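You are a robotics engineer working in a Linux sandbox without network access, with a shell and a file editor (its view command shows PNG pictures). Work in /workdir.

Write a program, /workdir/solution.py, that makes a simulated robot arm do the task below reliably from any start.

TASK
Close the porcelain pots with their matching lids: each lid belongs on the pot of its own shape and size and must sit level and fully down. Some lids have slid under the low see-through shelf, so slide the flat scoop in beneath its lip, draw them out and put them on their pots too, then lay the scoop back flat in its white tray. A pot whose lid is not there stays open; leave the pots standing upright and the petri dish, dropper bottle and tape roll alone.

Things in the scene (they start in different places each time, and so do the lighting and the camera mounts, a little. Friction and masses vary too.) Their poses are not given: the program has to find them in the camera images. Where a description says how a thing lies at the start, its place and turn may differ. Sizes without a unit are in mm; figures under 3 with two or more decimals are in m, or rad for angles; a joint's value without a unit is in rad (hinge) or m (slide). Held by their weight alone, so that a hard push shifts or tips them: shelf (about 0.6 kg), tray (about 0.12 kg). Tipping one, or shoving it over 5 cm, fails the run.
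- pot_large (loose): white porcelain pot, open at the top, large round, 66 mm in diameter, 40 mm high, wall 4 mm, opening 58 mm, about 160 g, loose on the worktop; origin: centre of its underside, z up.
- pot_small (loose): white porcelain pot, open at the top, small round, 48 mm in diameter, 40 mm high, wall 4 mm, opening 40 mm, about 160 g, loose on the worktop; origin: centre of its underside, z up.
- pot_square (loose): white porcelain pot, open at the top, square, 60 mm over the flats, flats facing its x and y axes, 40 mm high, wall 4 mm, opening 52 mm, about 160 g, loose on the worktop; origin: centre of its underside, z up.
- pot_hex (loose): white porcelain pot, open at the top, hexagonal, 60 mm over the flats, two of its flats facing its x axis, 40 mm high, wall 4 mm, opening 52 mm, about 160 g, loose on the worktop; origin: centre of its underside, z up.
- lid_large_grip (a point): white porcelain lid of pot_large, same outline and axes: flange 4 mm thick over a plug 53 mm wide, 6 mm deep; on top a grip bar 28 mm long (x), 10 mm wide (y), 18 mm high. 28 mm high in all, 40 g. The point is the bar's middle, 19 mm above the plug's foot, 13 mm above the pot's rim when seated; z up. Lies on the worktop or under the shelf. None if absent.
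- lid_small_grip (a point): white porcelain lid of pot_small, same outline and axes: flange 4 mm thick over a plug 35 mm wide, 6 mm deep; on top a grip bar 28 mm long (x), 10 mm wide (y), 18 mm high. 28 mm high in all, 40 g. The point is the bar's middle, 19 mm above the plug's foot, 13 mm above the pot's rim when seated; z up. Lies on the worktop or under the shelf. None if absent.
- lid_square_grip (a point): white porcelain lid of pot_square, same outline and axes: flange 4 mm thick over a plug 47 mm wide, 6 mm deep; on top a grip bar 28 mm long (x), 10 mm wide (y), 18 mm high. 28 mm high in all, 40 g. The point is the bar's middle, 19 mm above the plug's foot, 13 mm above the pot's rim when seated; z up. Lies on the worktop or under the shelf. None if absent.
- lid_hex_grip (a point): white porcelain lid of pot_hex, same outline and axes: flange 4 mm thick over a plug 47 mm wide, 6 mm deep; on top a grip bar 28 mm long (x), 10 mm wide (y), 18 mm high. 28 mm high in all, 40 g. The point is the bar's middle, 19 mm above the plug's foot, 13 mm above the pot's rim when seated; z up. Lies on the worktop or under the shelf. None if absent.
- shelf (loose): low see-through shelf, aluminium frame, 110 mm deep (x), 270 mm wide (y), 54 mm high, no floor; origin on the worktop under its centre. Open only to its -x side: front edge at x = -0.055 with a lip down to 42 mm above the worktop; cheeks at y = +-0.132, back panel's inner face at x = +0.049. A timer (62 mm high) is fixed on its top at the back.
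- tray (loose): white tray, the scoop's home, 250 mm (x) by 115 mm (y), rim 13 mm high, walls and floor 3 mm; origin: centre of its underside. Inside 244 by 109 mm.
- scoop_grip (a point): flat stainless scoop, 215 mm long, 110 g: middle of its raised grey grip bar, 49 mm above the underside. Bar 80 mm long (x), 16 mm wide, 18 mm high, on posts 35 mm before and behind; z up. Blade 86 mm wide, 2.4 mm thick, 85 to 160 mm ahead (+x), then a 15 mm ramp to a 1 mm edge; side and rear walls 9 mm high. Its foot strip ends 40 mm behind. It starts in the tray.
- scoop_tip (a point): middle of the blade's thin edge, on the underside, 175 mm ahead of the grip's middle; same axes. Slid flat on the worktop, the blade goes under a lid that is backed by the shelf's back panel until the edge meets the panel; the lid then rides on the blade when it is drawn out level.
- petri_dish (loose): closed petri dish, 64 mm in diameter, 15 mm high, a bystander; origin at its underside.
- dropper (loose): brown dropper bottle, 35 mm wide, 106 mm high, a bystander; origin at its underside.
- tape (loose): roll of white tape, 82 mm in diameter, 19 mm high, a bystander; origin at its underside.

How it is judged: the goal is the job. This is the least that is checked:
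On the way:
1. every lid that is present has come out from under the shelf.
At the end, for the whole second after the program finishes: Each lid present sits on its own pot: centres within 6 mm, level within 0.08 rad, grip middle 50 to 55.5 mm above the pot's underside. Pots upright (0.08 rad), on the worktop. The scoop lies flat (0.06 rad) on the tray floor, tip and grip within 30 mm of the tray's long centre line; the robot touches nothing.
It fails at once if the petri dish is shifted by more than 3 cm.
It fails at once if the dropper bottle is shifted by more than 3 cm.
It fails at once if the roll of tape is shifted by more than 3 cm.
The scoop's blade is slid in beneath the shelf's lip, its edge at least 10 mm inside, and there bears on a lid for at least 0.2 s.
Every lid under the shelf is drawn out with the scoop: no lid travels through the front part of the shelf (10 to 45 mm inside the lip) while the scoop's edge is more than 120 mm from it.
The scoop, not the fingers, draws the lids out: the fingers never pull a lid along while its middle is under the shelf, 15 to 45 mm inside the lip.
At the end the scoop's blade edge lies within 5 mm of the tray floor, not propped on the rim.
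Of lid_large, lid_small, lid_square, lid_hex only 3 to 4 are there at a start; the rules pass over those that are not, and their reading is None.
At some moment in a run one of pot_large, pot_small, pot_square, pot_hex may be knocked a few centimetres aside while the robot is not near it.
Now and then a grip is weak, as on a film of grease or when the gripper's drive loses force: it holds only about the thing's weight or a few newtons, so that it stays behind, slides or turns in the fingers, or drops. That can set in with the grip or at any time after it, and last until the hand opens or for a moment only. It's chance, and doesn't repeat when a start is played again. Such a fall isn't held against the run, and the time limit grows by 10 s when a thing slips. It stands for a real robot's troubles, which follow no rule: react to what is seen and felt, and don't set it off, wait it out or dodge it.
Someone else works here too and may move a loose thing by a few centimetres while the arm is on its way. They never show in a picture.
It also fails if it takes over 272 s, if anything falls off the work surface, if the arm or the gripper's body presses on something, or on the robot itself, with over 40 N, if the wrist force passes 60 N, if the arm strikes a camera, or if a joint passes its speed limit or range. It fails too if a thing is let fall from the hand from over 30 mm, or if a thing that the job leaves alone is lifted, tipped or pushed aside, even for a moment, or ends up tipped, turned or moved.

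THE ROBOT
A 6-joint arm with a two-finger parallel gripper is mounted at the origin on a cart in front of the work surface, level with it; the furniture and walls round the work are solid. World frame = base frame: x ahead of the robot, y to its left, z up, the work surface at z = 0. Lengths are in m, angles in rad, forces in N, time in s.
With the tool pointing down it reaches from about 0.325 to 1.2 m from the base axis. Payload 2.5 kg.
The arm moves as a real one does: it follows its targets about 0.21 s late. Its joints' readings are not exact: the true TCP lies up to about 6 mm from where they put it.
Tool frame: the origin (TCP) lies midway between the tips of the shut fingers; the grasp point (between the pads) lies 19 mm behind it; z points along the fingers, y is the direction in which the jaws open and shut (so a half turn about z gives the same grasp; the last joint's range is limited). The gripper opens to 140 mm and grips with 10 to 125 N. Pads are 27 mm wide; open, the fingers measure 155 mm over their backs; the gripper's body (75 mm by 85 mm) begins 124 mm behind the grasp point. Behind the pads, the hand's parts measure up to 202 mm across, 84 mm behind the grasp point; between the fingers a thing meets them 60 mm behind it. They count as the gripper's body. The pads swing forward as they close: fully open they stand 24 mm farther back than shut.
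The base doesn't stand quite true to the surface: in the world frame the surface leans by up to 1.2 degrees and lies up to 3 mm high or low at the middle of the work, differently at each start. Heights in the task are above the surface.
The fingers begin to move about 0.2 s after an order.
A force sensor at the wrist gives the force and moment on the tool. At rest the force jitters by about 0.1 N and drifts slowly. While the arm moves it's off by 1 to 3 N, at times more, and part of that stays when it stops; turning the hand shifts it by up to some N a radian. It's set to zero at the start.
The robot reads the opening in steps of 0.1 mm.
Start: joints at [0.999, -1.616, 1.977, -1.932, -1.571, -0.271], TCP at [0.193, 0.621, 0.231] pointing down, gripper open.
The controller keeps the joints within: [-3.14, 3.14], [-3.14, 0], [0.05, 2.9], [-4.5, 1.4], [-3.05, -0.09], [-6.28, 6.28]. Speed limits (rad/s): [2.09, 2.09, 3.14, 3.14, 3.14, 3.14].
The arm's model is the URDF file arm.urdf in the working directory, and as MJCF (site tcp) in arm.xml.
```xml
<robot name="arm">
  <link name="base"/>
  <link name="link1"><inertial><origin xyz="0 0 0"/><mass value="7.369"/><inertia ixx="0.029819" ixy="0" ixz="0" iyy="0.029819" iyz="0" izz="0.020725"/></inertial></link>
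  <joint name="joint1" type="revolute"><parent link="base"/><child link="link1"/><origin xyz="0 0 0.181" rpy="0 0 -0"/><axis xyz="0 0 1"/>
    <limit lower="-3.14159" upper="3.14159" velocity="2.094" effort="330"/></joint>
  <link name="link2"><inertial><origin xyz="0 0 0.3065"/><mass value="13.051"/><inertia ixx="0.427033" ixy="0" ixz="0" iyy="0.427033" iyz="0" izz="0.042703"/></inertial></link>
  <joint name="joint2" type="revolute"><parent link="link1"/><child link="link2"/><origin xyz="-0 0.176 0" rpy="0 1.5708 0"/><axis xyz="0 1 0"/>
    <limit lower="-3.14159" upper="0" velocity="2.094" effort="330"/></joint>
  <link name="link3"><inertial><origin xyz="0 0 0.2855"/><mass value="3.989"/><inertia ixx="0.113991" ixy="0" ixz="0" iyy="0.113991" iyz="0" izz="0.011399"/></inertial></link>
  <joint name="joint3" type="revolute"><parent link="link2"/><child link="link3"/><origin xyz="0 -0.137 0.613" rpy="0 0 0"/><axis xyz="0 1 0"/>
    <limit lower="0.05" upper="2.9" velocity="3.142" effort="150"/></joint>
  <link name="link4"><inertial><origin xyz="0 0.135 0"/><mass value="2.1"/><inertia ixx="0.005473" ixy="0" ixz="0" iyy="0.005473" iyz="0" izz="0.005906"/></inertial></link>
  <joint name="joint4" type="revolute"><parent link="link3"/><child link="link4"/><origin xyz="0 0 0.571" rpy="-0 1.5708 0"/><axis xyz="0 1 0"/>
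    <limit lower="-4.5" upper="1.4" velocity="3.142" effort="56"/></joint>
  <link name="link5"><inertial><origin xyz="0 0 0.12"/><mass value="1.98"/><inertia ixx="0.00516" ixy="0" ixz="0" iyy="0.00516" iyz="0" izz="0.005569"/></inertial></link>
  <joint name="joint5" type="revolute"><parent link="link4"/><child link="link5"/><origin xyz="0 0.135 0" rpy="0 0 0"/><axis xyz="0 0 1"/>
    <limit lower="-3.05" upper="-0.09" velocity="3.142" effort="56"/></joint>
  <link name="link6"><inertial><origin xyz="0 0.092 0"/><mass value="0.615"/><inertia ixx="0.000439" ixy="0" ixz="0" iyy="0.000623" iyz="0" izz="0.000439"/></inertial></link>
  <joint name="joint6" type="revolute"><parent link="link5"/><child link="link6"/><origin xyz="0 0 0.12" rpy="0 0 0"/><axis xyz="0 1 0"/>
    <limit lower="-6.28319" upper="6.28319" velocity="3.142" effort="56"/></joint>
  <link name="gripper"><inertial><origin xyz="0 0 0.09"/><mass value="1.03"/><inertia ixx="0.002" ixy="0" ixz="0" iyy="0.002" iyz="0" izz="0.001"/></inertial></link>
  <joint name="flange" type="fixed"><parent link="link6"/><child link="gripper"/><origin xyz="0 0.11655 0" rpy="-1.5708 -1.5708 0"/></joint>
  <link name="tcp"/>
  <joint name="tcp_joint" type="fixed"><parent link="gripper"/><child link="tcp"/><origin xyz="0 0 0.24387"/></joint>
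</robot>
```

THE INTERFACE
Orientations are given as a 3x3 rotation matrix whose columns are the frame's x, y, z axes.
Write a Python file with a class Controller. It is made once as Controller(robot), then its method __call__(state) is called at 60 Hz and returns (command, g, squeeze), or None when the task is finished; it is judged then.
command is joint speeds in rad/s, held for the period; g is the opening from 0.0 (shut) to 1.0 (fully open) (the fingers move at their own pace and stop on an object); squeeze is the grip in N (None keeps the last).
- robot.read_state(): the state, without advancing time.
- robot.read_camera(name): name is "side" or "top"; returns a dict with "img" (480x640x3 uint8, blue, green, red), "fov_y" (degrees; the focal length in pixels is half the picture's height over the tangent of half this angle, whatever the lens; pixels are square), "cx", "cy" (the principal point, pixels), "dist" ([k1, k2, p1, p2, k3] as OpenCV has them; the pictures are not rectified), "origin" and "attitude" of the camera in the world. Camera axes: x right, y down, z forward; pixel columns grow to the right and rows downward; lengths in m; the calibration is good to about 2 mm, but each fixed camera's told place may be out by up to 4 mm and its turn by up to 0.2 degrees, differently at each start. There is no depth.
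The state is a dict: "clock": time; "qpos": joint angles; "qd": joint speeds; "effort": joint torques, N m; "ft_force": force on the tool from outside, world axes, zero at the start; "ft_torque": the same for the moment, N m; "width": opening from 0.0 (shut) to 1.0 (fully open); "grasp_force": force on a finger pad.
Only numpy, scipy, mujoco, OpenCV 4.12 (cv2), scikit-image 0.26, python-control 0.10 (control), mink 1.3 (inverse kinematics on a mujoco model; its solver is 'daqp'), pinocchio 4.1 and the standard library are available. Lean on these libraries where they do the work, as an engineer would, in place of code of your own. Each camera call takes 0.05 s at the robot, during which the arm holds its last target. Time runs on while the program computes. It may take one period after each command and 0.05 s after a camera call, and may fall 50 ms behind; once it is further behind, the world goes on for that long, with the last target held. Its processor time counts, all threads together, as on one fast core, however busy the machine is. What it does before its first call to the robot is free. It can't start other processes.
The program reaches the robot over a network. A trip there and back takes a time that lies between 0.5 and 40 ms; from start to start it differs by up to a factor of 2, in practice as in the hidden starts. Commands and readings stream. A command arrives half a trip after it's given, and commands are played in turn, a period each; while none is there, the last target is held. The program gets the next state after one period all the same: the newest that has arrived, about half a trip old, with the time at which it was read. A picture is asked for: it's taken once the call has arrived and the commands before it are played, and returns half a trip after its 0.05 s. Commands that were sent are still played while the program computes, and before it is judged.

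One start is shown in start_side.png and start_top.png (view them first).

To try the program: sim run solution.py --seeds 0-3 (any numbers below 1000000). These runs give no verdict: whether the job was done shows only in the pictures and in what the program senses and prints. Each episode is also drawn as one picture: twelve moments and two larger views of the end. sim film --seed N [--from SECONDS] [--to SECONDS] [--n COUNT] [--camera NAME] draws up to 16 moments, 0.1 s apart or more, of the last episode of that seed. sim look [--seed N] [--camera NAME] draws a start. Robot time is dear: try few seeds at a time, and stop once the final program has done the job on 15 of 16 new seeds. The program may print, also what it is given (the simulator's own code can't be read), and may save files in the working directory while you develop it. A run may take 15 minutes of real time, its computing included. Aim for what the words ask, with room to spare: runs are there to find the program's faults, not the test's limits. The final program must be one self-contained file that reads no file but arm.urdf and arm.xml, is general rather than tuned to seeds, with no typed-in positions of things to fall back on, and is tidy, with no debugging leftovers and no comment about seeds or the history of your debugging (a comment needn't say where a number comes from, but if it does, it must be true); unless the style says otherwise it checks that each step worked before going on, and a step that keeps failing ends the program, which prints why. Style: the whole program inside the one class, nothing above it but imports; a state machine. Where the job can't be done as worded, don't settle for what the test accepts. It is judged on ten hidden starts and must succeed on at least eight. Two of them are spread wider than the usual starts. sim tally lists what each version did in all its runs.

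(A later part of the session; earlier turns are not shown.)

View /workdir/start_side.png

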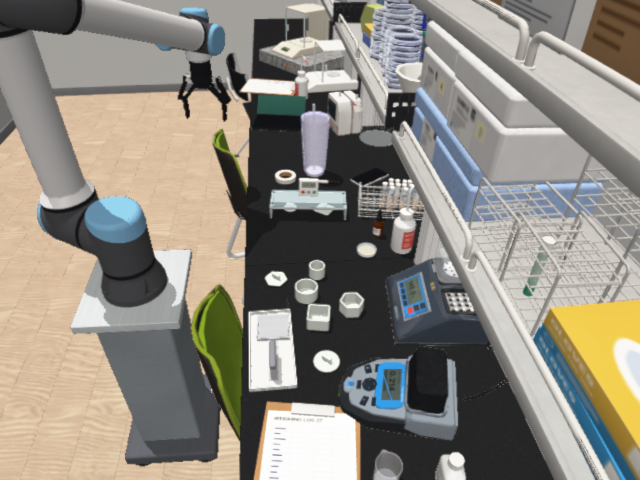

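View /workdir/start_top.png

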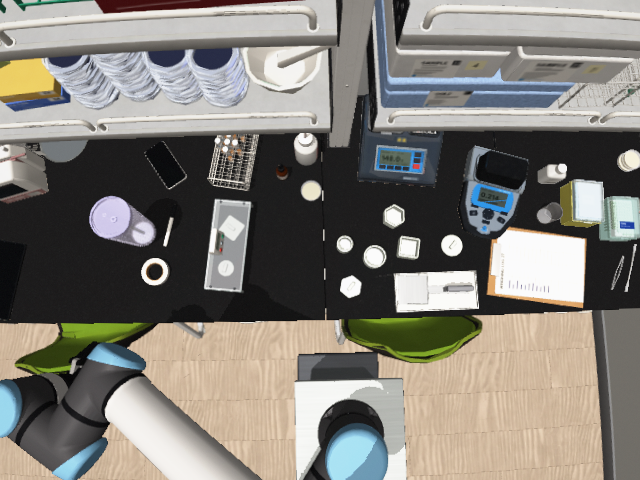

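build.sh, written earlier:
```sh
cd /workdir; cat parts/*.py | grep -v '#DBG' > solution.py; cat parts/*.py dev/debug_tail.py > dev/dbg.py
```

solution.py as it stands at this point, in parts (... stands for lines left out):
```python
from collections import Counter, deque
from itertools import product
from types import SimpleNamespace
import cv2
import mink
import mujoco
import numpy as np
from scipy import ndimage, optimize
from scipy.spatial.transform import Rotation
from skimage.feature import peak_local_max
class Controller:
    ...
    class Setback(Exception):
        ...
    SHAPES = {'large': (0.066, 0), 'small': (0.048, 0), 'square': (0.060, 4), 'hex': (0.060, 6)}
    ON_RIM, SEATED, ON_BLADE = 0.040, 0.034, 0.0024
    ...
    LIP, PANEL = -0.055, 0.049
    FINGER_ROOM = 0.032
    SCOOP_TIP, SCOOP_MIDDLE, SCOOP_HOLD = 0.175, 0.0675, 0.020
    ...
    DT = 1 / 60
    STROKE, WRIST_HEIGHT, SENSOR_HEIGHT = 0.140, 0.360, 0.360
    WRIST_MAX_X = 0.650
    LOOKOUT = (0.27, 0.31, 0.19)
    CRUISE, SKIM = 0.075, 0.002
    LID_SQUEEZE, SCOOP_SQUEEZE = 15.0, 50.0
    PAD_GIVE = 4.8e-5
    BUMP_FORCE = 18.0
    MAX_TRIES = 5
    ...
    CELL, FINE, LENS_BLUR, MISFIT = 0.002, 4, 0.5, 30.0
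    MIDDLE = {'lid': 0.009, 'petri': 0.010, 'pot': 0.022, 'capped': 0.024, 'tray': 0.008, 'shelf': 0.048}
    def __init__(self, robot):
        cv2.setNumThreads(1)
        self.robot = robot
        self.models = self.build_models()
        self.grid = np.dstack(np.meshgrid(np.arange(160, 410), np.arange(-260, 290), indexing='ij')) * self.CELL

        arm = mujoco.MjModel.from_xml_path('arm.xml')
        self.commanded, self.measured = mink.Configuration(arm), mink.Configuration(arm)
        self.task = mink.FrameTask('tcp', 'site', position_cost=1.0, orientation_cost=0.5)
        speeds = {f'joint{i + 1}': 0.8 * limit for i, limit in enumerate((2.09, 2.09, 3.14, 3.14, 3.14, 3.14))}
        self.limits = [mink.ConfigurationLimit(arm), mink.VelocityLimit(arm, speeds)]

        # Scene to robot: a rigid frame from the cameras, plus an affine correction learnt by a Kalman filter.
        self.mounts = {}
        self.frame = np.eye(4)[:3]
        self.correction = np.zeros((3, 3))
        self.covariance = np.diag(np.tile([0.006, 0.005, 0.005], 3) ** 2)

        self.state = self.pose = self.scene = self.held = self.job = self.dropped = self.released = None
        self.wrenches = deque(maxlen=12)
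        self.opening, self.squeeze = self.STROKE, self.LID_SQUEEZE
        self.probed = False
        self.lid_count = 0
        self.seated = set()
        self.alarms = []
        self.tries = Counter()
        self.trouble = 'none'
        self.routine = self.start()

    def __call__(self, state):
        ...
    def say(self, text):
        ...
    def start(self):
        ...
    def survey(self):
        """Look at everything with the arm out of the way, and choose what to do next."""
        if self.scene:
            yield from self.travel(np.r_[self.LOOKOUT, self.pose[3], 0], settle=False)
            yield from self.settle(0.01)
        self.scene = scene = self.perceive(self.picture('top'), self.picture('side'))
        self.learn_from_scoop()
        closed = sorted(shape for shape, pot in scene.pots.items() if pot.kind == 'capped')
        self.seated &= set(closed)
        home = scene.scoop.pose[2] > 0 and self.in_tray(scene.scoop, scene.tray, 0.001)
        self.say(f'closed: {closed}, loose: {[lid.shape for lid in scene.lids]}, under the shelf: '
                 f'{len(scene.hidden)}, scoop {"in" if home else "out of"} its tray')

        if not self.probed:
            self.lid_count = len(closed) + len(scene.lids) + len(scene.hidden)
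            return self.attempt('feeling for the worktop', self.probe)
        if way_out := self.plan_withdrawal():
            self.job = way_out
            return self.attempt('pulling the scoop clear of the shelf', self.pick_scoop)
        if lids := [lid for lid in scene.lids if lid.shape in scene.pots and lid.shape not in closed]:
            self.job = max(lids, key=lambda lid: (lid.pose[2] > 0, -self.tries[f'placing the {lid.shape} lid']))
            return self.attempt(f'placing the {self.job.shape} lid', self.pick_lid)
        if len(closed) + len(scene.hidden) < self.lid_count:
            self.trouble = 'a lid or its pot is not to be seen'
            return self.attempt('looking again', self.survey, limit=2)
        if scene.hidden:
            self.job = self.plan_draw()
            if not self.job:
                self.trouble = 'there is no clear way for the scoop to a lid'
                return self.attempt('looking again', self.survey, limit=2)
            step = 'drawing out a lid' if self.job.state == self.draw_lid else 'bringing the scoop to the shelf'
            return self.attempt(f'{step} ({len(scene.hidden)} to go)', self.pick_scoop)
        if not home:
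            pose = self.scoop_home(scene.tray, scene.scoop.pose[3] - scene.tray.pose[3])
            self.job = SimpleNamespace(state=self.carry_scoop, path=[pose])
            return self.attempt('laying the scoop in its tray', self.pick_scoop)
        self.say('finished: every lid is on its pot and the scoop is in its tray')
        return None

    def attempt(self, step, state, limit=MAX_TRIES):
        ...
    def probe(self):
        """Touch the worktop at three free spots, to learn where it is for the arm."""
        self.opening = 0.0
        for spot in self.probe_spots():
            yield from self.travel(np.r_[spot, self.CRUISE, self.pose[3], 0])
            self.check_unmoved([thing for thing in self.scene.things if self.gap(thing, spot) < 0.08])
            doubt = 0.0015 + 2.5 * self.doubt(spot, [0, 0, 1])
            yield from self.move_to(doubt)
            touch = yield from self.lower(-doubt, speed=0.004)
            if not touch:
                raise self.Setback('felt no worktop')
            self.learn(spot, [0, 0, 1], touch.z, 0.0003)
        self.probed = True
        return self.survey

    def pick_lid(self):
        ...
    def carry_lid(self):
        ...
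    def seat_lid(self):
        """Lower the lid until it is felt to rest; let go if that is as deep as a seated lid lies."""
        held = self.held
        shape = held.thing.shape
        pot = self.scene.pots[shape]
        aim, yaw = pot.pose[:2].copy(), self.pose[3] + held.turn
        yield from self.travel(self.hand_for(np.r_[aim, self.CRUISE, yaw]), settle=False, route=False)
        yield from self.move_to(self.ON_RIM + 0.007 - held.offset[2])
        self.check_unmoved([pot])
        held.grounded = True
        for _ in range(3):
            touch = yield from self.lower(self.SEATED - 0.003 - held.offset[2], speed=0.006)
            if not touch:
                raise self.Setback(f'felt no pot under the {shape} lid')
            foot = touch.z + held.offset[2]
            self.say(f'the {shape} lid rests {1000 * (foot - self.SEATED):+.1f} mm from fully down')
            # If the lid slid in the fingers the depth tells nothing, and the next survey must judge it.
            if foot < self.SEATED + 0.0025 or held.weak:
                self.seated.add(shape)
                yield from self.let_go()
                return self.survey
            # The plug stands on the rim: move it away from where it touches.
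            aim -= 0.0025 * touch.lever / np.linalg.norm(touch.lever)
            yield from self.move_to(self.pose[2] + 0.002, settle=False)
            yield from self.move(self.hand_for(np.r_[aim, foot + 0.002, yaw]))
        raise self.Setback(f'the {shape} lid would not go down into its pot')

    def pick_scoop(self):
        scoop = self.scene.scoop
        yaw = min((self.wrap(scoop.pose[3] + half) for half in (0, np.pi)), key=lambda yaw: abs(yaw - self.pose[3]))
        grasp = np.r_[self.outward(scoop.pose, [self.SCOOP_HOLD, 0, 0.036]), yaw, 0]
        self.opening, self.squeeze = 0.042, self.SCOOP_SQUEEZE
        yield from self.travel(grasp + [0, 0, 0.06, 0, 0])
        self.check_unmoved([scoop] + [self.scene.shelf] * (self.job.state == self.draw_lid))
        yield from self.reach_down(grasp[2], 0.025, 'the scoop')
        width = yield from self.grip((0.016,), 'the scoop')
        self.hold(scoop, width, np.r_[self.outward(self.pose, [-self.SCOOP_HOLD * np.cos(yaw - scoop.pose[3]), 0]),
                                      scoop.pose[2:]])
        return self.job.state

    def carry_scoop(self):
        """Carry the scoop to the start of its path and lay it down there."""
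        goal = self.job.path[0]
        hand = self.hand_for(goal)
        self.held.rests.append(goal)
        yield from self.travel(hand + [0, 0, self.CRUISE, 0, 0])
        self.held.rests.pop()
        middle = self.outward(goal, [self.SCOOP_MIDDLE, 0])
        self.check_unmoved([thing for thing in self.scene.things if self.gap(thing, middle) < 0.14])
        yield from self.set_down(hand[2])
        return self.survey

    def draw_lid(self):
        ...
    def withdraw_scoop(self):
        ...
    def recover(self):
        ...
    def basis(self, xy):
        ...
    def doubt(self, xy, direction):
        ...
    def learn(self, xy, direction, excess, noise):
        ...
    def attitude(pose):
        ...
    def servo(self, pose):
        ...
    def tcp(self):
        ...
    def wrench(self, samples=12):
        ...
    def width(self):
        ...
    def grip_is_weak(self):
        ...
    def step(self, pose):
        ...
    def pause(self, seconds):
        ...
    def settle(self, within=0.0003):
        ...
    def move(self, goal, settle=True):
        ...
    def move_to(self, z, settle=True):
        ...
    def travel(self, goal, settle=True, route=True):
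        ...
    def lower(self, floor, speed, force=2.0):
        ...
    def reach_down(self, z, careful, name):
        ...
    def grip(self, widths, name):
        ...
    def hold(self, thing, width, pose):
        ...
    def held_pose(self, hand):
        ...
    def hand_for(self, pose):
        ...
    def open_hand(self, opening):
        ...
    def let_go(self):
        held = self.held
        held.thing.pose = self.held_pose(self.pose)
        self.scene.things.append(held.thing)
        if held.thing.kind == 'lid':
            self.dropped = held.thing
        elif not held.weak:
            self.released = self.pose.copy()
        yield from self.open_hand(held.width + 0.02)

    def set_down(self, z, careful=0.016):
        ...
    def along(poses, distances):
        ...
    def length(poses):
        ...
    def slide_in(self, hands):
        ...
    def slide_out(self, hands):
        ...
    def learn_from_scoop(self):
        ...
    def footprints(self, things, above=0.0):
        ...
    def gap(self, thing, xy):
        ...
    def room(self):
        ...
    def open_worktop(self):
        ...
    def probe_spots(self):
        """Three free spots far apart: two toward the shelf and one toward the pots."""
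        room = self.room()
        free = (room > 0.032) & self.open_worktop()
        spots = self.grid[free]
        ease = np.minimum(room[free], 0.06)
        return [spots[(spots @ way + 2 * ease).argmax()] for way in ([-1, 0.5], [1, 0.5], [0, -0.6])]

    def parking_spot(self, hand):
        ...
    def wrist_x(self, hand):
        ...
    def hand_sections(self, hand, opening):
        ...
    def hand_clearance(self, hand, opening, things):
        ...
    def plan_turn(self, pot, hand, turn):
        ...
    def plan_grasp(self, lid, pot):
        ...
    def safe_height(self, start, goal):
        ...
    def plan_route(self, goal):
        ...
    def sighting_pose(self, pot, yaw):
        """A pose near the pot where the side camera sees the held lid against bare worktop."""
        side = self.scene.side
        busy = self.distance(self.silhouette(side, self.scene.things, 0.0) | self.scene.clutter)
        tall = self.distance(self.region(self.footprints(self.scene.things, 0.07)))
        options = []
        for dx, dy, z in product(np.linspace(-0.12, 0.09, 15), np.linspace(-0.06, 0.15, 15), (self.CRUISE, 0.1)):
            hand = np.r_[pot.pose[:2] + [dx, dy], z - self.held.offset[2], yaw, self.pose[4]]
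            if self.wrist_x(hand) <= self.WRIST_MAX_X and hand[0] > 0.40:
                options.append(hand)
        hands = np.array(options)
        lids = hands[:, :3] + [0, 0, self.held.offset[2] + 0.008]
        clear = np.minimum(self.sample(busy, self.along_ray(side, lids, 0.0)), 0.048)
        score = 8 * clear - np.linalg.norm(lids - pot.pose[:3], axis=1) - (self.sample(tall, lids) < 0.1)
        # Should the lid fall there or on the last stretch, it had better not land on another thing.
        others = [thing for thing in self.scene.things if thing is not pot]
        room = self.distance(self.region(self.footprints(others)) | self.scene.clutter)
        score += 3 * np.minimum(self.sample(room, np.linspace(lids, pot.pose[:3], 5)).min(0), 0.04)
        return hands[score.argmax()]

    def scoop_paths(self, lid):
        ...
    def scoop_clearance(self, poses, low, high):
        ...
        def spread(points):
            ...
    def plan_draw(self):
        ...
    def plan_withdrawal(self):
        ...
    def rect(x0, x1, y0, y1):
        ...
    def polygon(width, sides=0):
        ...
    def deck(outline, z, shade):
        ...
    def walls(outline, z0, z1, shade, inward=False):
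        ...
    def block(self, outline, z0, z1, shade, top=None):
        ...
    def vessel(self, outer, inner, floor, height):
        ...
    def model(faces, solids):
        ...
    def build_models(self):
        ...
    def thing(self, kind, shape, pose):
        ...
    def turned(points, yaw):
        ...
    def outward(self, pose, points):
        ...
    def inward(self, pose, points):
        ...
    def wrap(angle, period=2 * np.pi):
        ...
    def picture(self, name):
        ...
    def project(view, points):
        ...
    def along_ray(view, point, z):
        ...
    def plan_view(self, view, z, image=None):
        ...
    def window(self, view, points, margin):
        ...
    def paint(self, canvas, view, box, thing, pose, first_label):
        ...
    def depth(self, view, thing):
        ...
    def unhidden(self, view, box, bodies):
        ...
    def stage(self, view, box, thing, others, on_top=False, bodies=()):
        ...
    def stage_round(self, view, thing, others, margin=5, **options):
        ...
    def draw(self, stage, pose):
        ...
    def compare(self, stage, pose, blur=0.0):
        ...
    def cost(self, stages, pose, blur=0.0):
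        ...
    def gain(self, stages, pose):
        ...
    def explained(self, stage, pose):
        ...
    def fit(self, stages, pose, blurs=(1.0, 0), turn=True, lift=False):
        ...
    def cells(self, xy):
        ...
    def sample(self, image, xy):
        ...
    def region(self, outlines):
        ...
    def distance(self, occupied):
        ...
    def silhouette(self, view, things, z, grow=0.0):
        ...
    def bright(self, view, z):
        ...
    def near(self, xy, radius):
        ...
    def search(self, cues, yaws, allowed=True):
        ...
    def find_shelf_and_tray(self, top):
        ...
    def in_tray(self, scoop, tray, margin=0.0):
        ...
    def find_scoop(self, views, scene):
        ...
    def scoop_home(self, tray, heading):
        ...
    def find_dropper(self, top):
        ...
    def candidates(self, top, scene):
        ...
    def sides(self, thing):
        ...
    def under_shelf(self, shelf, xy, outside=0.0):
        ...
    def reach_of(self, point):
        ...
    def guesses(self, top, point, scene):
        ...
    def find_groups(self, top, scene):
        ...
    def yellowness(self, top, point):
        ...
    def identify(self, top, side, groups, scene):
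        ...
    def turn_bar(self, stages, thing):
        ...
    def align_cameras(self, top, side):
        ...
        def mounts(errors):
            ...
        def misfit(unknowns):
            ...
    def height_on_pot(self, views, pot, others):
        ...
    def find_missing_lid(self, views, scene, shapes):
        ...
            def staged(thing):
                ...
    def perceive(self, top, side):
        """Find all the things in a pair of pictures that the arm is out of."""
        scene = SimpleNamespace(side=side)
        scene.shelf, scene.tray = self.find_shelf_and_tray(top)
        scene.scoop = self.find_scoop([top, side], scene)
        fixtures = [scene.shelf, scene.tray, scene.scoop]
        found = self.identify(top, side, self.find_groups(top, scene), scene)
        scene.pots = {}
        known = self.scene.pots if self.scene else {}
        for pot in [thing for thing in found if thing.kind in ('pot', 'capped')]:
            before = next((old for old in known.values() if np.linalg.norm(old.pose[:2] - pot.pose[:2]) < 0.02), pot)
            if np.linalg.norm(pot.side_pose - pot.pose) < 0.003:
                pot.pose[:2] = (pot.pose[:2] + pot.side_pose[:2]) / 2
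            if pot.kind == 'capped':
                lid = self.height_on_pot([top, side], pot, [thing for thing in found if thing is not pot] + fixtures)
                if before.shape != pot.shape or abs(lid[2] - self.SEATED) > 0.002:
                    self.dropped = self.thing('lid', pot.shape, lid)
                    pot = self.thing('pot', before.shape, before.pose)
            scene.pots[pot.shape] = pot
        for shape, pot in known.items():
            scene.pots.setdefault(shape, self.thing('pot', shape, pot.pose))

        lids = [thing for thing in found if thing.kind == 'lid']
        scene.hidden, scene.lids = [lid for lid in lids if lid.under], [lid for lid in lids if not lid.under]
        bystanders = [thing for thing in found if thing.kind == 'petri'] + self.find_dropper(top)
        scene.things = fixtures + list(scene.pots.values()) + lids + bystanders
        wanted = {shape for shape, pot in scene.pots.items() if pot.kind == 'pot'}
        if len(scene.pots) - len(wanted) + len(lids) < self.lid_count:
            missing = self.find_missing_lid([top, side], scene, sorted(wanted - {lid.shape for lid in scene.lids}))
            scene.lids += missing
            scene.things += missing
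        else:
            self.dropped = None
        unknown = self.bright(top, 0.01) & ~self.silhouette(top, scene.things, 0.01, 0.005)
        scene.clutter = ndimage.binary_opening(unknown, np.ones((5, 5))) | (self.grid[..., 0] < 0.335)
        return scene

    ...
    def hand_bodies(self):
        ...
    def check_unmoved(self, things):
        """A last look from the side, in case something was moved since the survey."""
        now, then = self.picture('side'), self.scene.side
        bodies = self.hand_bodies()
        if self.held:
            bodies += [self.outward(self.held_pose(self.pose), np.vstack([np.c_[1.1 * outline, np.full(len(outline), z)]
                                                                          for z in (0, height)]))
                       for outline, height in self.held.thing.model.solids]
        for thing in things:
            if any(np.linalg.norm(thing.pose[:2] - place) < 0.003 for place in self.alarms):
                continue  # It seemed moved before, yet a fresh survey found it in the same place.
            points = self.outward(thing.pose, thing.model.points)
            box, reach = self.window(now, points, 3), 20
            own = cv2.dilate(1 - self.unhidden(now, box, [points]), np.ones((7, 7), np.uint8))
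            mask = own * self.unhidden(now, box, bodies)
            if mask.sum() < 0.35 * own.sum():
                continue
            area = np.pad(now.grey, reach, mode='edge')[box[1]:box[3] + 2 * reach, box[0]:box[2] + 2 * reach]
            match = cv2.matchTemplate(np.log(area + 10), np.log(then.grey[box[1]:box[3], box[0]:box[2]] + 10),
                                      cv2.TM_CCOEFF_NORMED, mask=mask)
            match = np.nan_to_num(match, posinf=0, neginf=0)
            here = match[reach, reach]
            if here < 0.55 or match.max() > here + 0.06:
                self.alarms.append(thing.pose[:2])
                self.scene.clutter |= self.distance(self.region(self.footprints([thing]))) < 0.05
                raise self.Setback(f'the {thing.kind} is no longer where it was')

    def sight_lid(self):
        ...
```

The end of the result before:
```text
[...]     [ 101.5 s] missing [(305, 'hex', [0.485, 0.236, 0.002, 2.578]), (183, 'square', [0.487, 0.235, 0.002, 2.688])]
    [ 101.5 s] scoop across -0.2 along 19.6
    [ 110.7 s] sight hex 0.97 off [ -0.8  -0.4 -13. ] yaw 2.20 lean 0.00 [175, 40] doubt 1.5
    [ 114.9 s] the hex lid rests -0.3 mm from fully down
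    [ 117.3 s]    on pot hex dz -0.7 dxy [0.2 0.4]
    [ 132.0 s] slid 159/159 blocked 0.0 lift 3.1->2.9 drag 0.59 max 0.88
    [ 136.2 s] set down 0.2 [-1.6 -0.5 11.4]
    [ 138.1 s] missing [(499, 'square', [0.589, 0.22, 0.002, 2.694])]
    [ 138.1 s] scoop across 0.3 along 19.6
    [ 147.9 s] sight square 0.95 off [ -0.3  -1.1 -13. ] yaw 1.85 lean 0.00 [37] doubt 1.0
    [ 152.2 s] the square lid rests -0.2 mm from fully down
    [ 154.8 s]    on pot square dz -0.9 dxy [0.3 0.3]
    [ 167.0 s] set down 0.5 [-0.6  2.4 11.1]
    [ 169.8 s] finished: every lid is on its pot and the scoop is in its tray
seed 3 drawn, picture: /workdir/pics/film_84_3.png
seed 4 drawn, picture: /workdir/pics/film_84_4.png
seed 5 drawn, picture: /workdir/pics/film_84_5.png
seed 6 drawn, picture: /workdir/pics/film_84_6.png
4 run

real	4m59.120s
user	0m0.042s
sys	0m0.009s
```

```bash
cd /workdir; python - <<'E'
exec(open('/workdir/dev/ed.py').read())
sub(h,"self.seated = set()","self.seated = {}")
sub(st,"        self.seated &= set(closed)\n","        self.seated = {shape: scene.pots[shape].pose for shape in closed}\n")
sub(st,"""                self.seated.add(shape)
""","""                if not held.weak:
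                    self.seated[shape] = pot.pose
""")
sub(v,"""                if before.shape != pot.shape or abs(lid[2] - self.SEATED) > 0.002:
""","""                # A lid known to be down, on a pot that has not moved since, gets the benefit of the doubt.
                trusted = pot.shape in self.seated and np.linalg.norm((self.seated[pot.shape] - pot.pose)[:2]) < 0.004
                if before.shape != pot.shape or lid[2] - self.SEATED > (0.004 if trusted else 0.0012):
""")
sub(c,"here < 0.55","here < 0.35")
sub(st,"""        self.check_unmoved([scoop] + [self.scene.shelf] * (self.job.state == self.draw_lid))
""","""        self.check_unmoved([thing for thing in self.scene.things
                            if min(self.gap(thing, self.outward(scoop.pose, [x, 0])) for x in (0, 0.15)) < 0.08])
""")
sub(p,"""        free = (room > 0.032) & self.open_worktop()
""","""        tall = self.distance(self.region(self.footprints(self.scene.things, 0.07)))
        free = (room > 0.032) & (tall > 0.085) & self.open_worktop() & (self.grid[..., 0] < self.WRIST_MAX_X - 0.02)
""")
E
sh dev/build.sh; cat dev/dbg.py - > dev/askew.py <<'E'

B2=Controller
class Controller(B2):
    offs=[(0.004,0),(0,-0.004),(-0.007,0.007),(0,0.014),None,(0.0035,0.001,'feel'),(-0.002,0.005,'feel'),(-0.003,-0.003,'feel')]
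    MAX_TRIES=12
    def attempt(self,step,state,limit=12): return B2.attempt(self,step,state,12 if limit!=2 else 2)
    def seat_lid(self):
        if not self.offs: return None
        o=self.offs.pop(0)
        if o:
            self.say(f'OFFSET {o}'); self.held.offset[:2]-=self.turned(o[:2],-self.pose[3]); self.held.weak=len(o)==2
        return (yield from B2.seat_lid(self))
E
sim run dev/askew.py --seeds 7 | grep -v 'probe\|ncc\|scoop across'
```

```text
seed 7: stopped at 248.42 s: the program stopped with an error, or used up its computing time (248.42 s, 28.49 s of it while the program computed)
  peaks (forces smoothed over 0.04 s; joint_speed as a share of its limit): {'wrist_N': 14.15, 'joint_speed': 0.79}; upsets: ['pot_small knocked at 37.9 s']
  printed:
    Traceback (most recent call last):
      File "/workdir/dev/askew.py", line 1466, in __call__
        try: r=Base.__call__(self,state)
               ~~~~~~~~~~~~~^^^^^^^^^^^^
      File "/workdir/dev/askew.py", line 87, in __call__
        return next(self.routine), self.opening / self.STROKE, self.squeeze
               ~~~~^^^^^^^^^^^^^^
      File "/workdir/dev/askew.py", line 1474, in survey
        self.dump()
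        ~~~~~~~~~^^
      File "/workdir/dev/askew.py", line 1464, in dump
        pickle.dump((self._log,self._pics),open(f'/workdir/data/run_{self._id}.pkl','wb'))
        ~~~~~~~~~~~^^^^^^^^^^^^^^^^^^^^^^^^^^^^^^^^^^^^^^^^^^^^^^^^^^^^^^^^^^^^^^^^^^^^^^^
    OSError: [Errno 27] File too large
    Traceback (most recent call last):
      File "/workdir/dev/askew.py", line 1466, in __call__
        try: r=Base.__call__(self,state)
               ~~~~~~~~~~~~~^^^^^^^^^^^^
      File "/workdir/dev/askew.py", line 87, in __call__
        return next(self.routine), self.opening / self.STROKE, self.squeeze
               ~~~~^^^^^^^^^^^^^^
      File "/workdir/dev/askew.py", line 1474, in survey
        self.dump()
        ~~~~~~~~~^^
      File "/workdir/dev/askew.py", line 1464, in dump
        pickle.dump((self._log,self._pics),open(f'/workdir/data/run_{self._id}.pkl','wb'))
        ~~~~~~~~~~~^^^^^^^^^^^^^^^^^^^^^^^^^^^^^^^^^^^^^^^^^^^^^^^^^^^^^^^^^^^^^^^^^^^^^^^
    OSError: [Errno 27] File too large
    
    During handling of the above exception, another exception occurred:
    
    Traceback (most recent call last):
      File "/workdir/dev/askew.py", line 1468, in __call__
        import traceback; traceback.print_exc(); self.dump(); return None
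                                                 ~~~~~~~~~^^
      File "/workdir/dev/askew.py", line 1464, in dump
        pickle.dump((self._log,self._pics),open(f'/workdir/data/run_{self._id}.pkl','wb'))
        ~~~~~~~~~~~^^^^^^^^^^^^^^^^^^^^^^^^^^^^^^^^^^^^^^^^^^^^^^^^^^^^^^^^^^^^^^^^^^^^^^^
    OSError: [Errno 27] File too large
    [   1.2 s] closed: [], loose: ['small', 'hex'], under the shelf: 2, scoop in its tray
    [  23.5 s] closed: [], loose: ['small', 'hex'], under the shelf: 2, scoop in its tray
    [  32.2 s] sight small 0.91 off [  1.5   2.2 -13. ] yaw 1.57 lean 0.00 [110, 114, 124, 38] doubt 6.1
    [  32.2 s] OFFSET (0.004, 0)
    [  36.5 s] the small lid rests +0.1 mm from fully down
    [  38.7 s] missing [(2, 'large', [0.391, -0.229, 0.005, 2.74]), (3, 'small', [0.381, -0.221, 0.005, 0.006]), (1, 'square', [0.41, -0.236, 0.005, -0.035]), (-343, 'large', [0.553, -0.104, 0.0, 0.773]), (172, 'small', [0.495, -0.157, 0.033, 1.554]), (-347, 'square', [0.539, -0.085, 0.0, 0.752])]
    [  38.7 s] closed: [], loose: ['hex', 'small'], under the shelf: 2, scoop in its tray
    [  48.8 s] setback: the small lid lay askew on something, so it is set down level first
    [  53.3 s] set down -1.0 [-3.3  2.2 15.6]
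    [  55.7 s] closed: [], loose: ['small', 'hex'], under the shelf: 2, scoop in its tray
    [  65.4 s] sight hex 0.88 off [ -1.3   0.  -13. ] yaw 1.79 lean 0.00 [50, 74, 131, 136] doubt 1.9
    [  65.4 s] OFFSET (0, -0.004)
    [  69.6 s] the hex lid rests -0.1 mm from fully down
    [  71.5 s] missing [(3, 'hex', [0.389, -0.228, 0.005, 2.239]), (2, 'large', [0.392, -0.229, 0.005, 3.671]), (5, 'square', [0.392, -0.227, 0.005, 0.087]), (209, 'hex', [0.526, -0.004, 0.031, 1.79]), (87, 'large', [0.526, -0.005, 0.032, 1.722]), (-199, 'square', [0.525, -0.005, 0.031, 4.527])]
    [  71.5 s] closed: [], loose: ['small', 'hex'], under the shelf: 2, scoop in its tray
    [  80.1 s] setback: the hex lid lay askew on something, so it is set down level first
    [  84.8 s] set down -2.7 [-4.1  0.5 16.1]
    [  86.8 s] closed: [], loose: ['hex', 'small'], under the shelf: 2, scoop in its tray
    [  94.5 s] sight hex 0.86 off [  2.3  -0.4 -13. ] yaw 1.80 lean 0.00 [78, 53, 119, 133] doubt 0.9
    [  94.5 s] OFFSET (-0.007, 0.007)
    [  97.6 s] the hex lid rests +6.0 mm from fully down
    [  97.6 s]    lever [-0.0329  0.0116] [-1.1  0.5  7.1] weak True
    [  99.5 s]    on pot hex dz 4.5 dxy [-5.3  2.9]
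    [  99.5 s] missing [(-1, 'hex', [0.414, -0.235, 0.005, 0.974]), (1, 'large', [0.391, -0.228, 0.005, 3.48]), (3, 'square', [0.409, -0.226, 0.005, 0.052]), (344, 'hex', [0.52, -0.001, 0.039, 1.792]), (271, 'large', [0.522, -0.002, 0.039, 1.695]), (10, 'square', [0.52, -0.001, 0.037, 2.247])]
    [  99.5 s] closed: [], loose: ['small', 'hex'], under the shelf: 2, scoop in its tray
    [ 108.7 s] setback: the hex lid lay askew on something, so it is set down level first
    [ 112.7 s] set down 4.1 [-1.4  1.1  8.8]
    [ 114.6 s] closed: [], loose: ['hex', 'small'], under the shelf: 2, scoop in its tray
    [ 123.7 s] sight small 0.93 off [  1.1  -0.5 -13. ] yaw 1.57 lean 0.00 [126, 129, 144, 50] doubt 0.9
    [ 123.7 s] OFFSET (0, 0.014)
    [ 127.0 s] the small lid rests +6.1 mm from fully down
    [ 127.0 s]    lever [0.0095 0.0099] [-1.7  1.1  8.8] weak True
    [ 129.2 s]    on pot small dz 9.5 dxy [-1.1 -1.7]
    [ 129.2 s] missing [(2, 'large', [0.391, -0.23, 0.005, 3.64]), (2, 'small', [0.381, -0.222, 0.005, 3.113]), (1, 'square', [0.409, -0.236, 0.005, -0.003]), (-271, 'large', [0.502, -0.11, 0.0, 1.544]), (377, 'small', [0.497, -0.15, 0.041, 1.537]), (-377, 'square', [0.497, -0.107, 0.0, 0.035])]
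    [ 129.2 s] closed: [], loose: ['hex', 'small'], under the shelf: 2, scoop in its tray
    [ 139.3 s] setback: the small lid lay askew on something, so it is set down level first
    [ 142.9 s] set down 6.1 [-2.3  1.9 11. ]
    [ 145.2 s] closed: [], loose: ['hex', 'small'], under the shelf: 2, scoop in its tray
    [ 153.2 s] sight hex 0.89 off [  1.3   0.6 -13. ] yaw 1.78 lean 0.00 [45, 73, 123, 130] doubt 0.6
    [ 157.3 s] the hex lid rests +0.1 mm from fully down
    [ 159.3 s]    on pot hex dz -0.5 dxy [0.  0.3]
    [ 159.3 s] closed: ['hex'], loose: ['small'], under the shelf: 2, scoop in its tray
    [ 168.1 s] sight small 0.90 off [  1.4  -0.8 -13. ] yaw 1.57 lean 0.00 [116, 157, 58] doubt 0.7
    [ 168.1 s] OFFSET (0.0035, 0.001, 'feel')
    [ 172.3 s] the small lid rests +0.1 mm from fully down
    [ 174.6 s]    on pot small dz -0.3 dxy [0.1 0.3]
    [ 174.6 s] closed: ['hex', 'small'], loose: [], under the shelf: 2, scoop in its tray
    [ 188.6 s] set down 0.1 [-3.8  0.3 15.9]
    [ 190.5 s] closed: ['hex', 'small'], loose: [], under the shelf: 2, scoop out of its tray
    [ 193.2 s] hidden lid
    [ 204.0 s] slid 126/126 blocked 0.0 lift 2.9->2.8 drag 0.51 max 0.82
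    [ 207.8 s] set down 0.2 [-2.5  0.3 13.3]
    [ 209.8 s] missing [(373, 'large', [0.499, 0.221, 0.002, -0.006]), (517, 'square', [0.499, 0.221, 0.002, -0.086])]
    [ 209.8 s] closed: ['hex', 'small'], loose: ['square'], under the shelf: 1, scoop out of its tray
    [ 218.7 s] sight square 0.91 off [ -1.6  -2.4 -13. ] yaw 0.49 lean 0.00 [109, 46] doubt 2.3
    [ 218.7 s] OFFSET (-0.002, 0.005, 'feel')
    [ 221.9 s] the square lid rests +5.6 mm from fully down
    [ 221.9 s]    lever [0.0067 0.0162] [-1.8  0.1  6.3] weak False
    [ 223.3 s] the square lid rests +5.6 mm from fully down
    [ 223.3 s]    lever [-0.0181  0.032 ] [-0.9 -0.2  4.3] weak False
    [ 225.7 s] the square lid rests -0.2 mm from fully down
    [ 227.9 s]    on pot square dz 0.5 dxy [-0.1 -0.3]
    [ 227.9 s] closed: ['hex', 'small', 'square'], loose: [], under the shelf: 1, scoop out of its tray
    [ 243.5 s] slid 177/177 blocked 0.0 lift 3.0->3.0 drag 0.53 max 0.74
    [ 248.1 s] set down 0.2 [-3.  -0.4 13.4]
seed 7 drawn, picture: /workdir/pics/film_85_7.png
1 run
```

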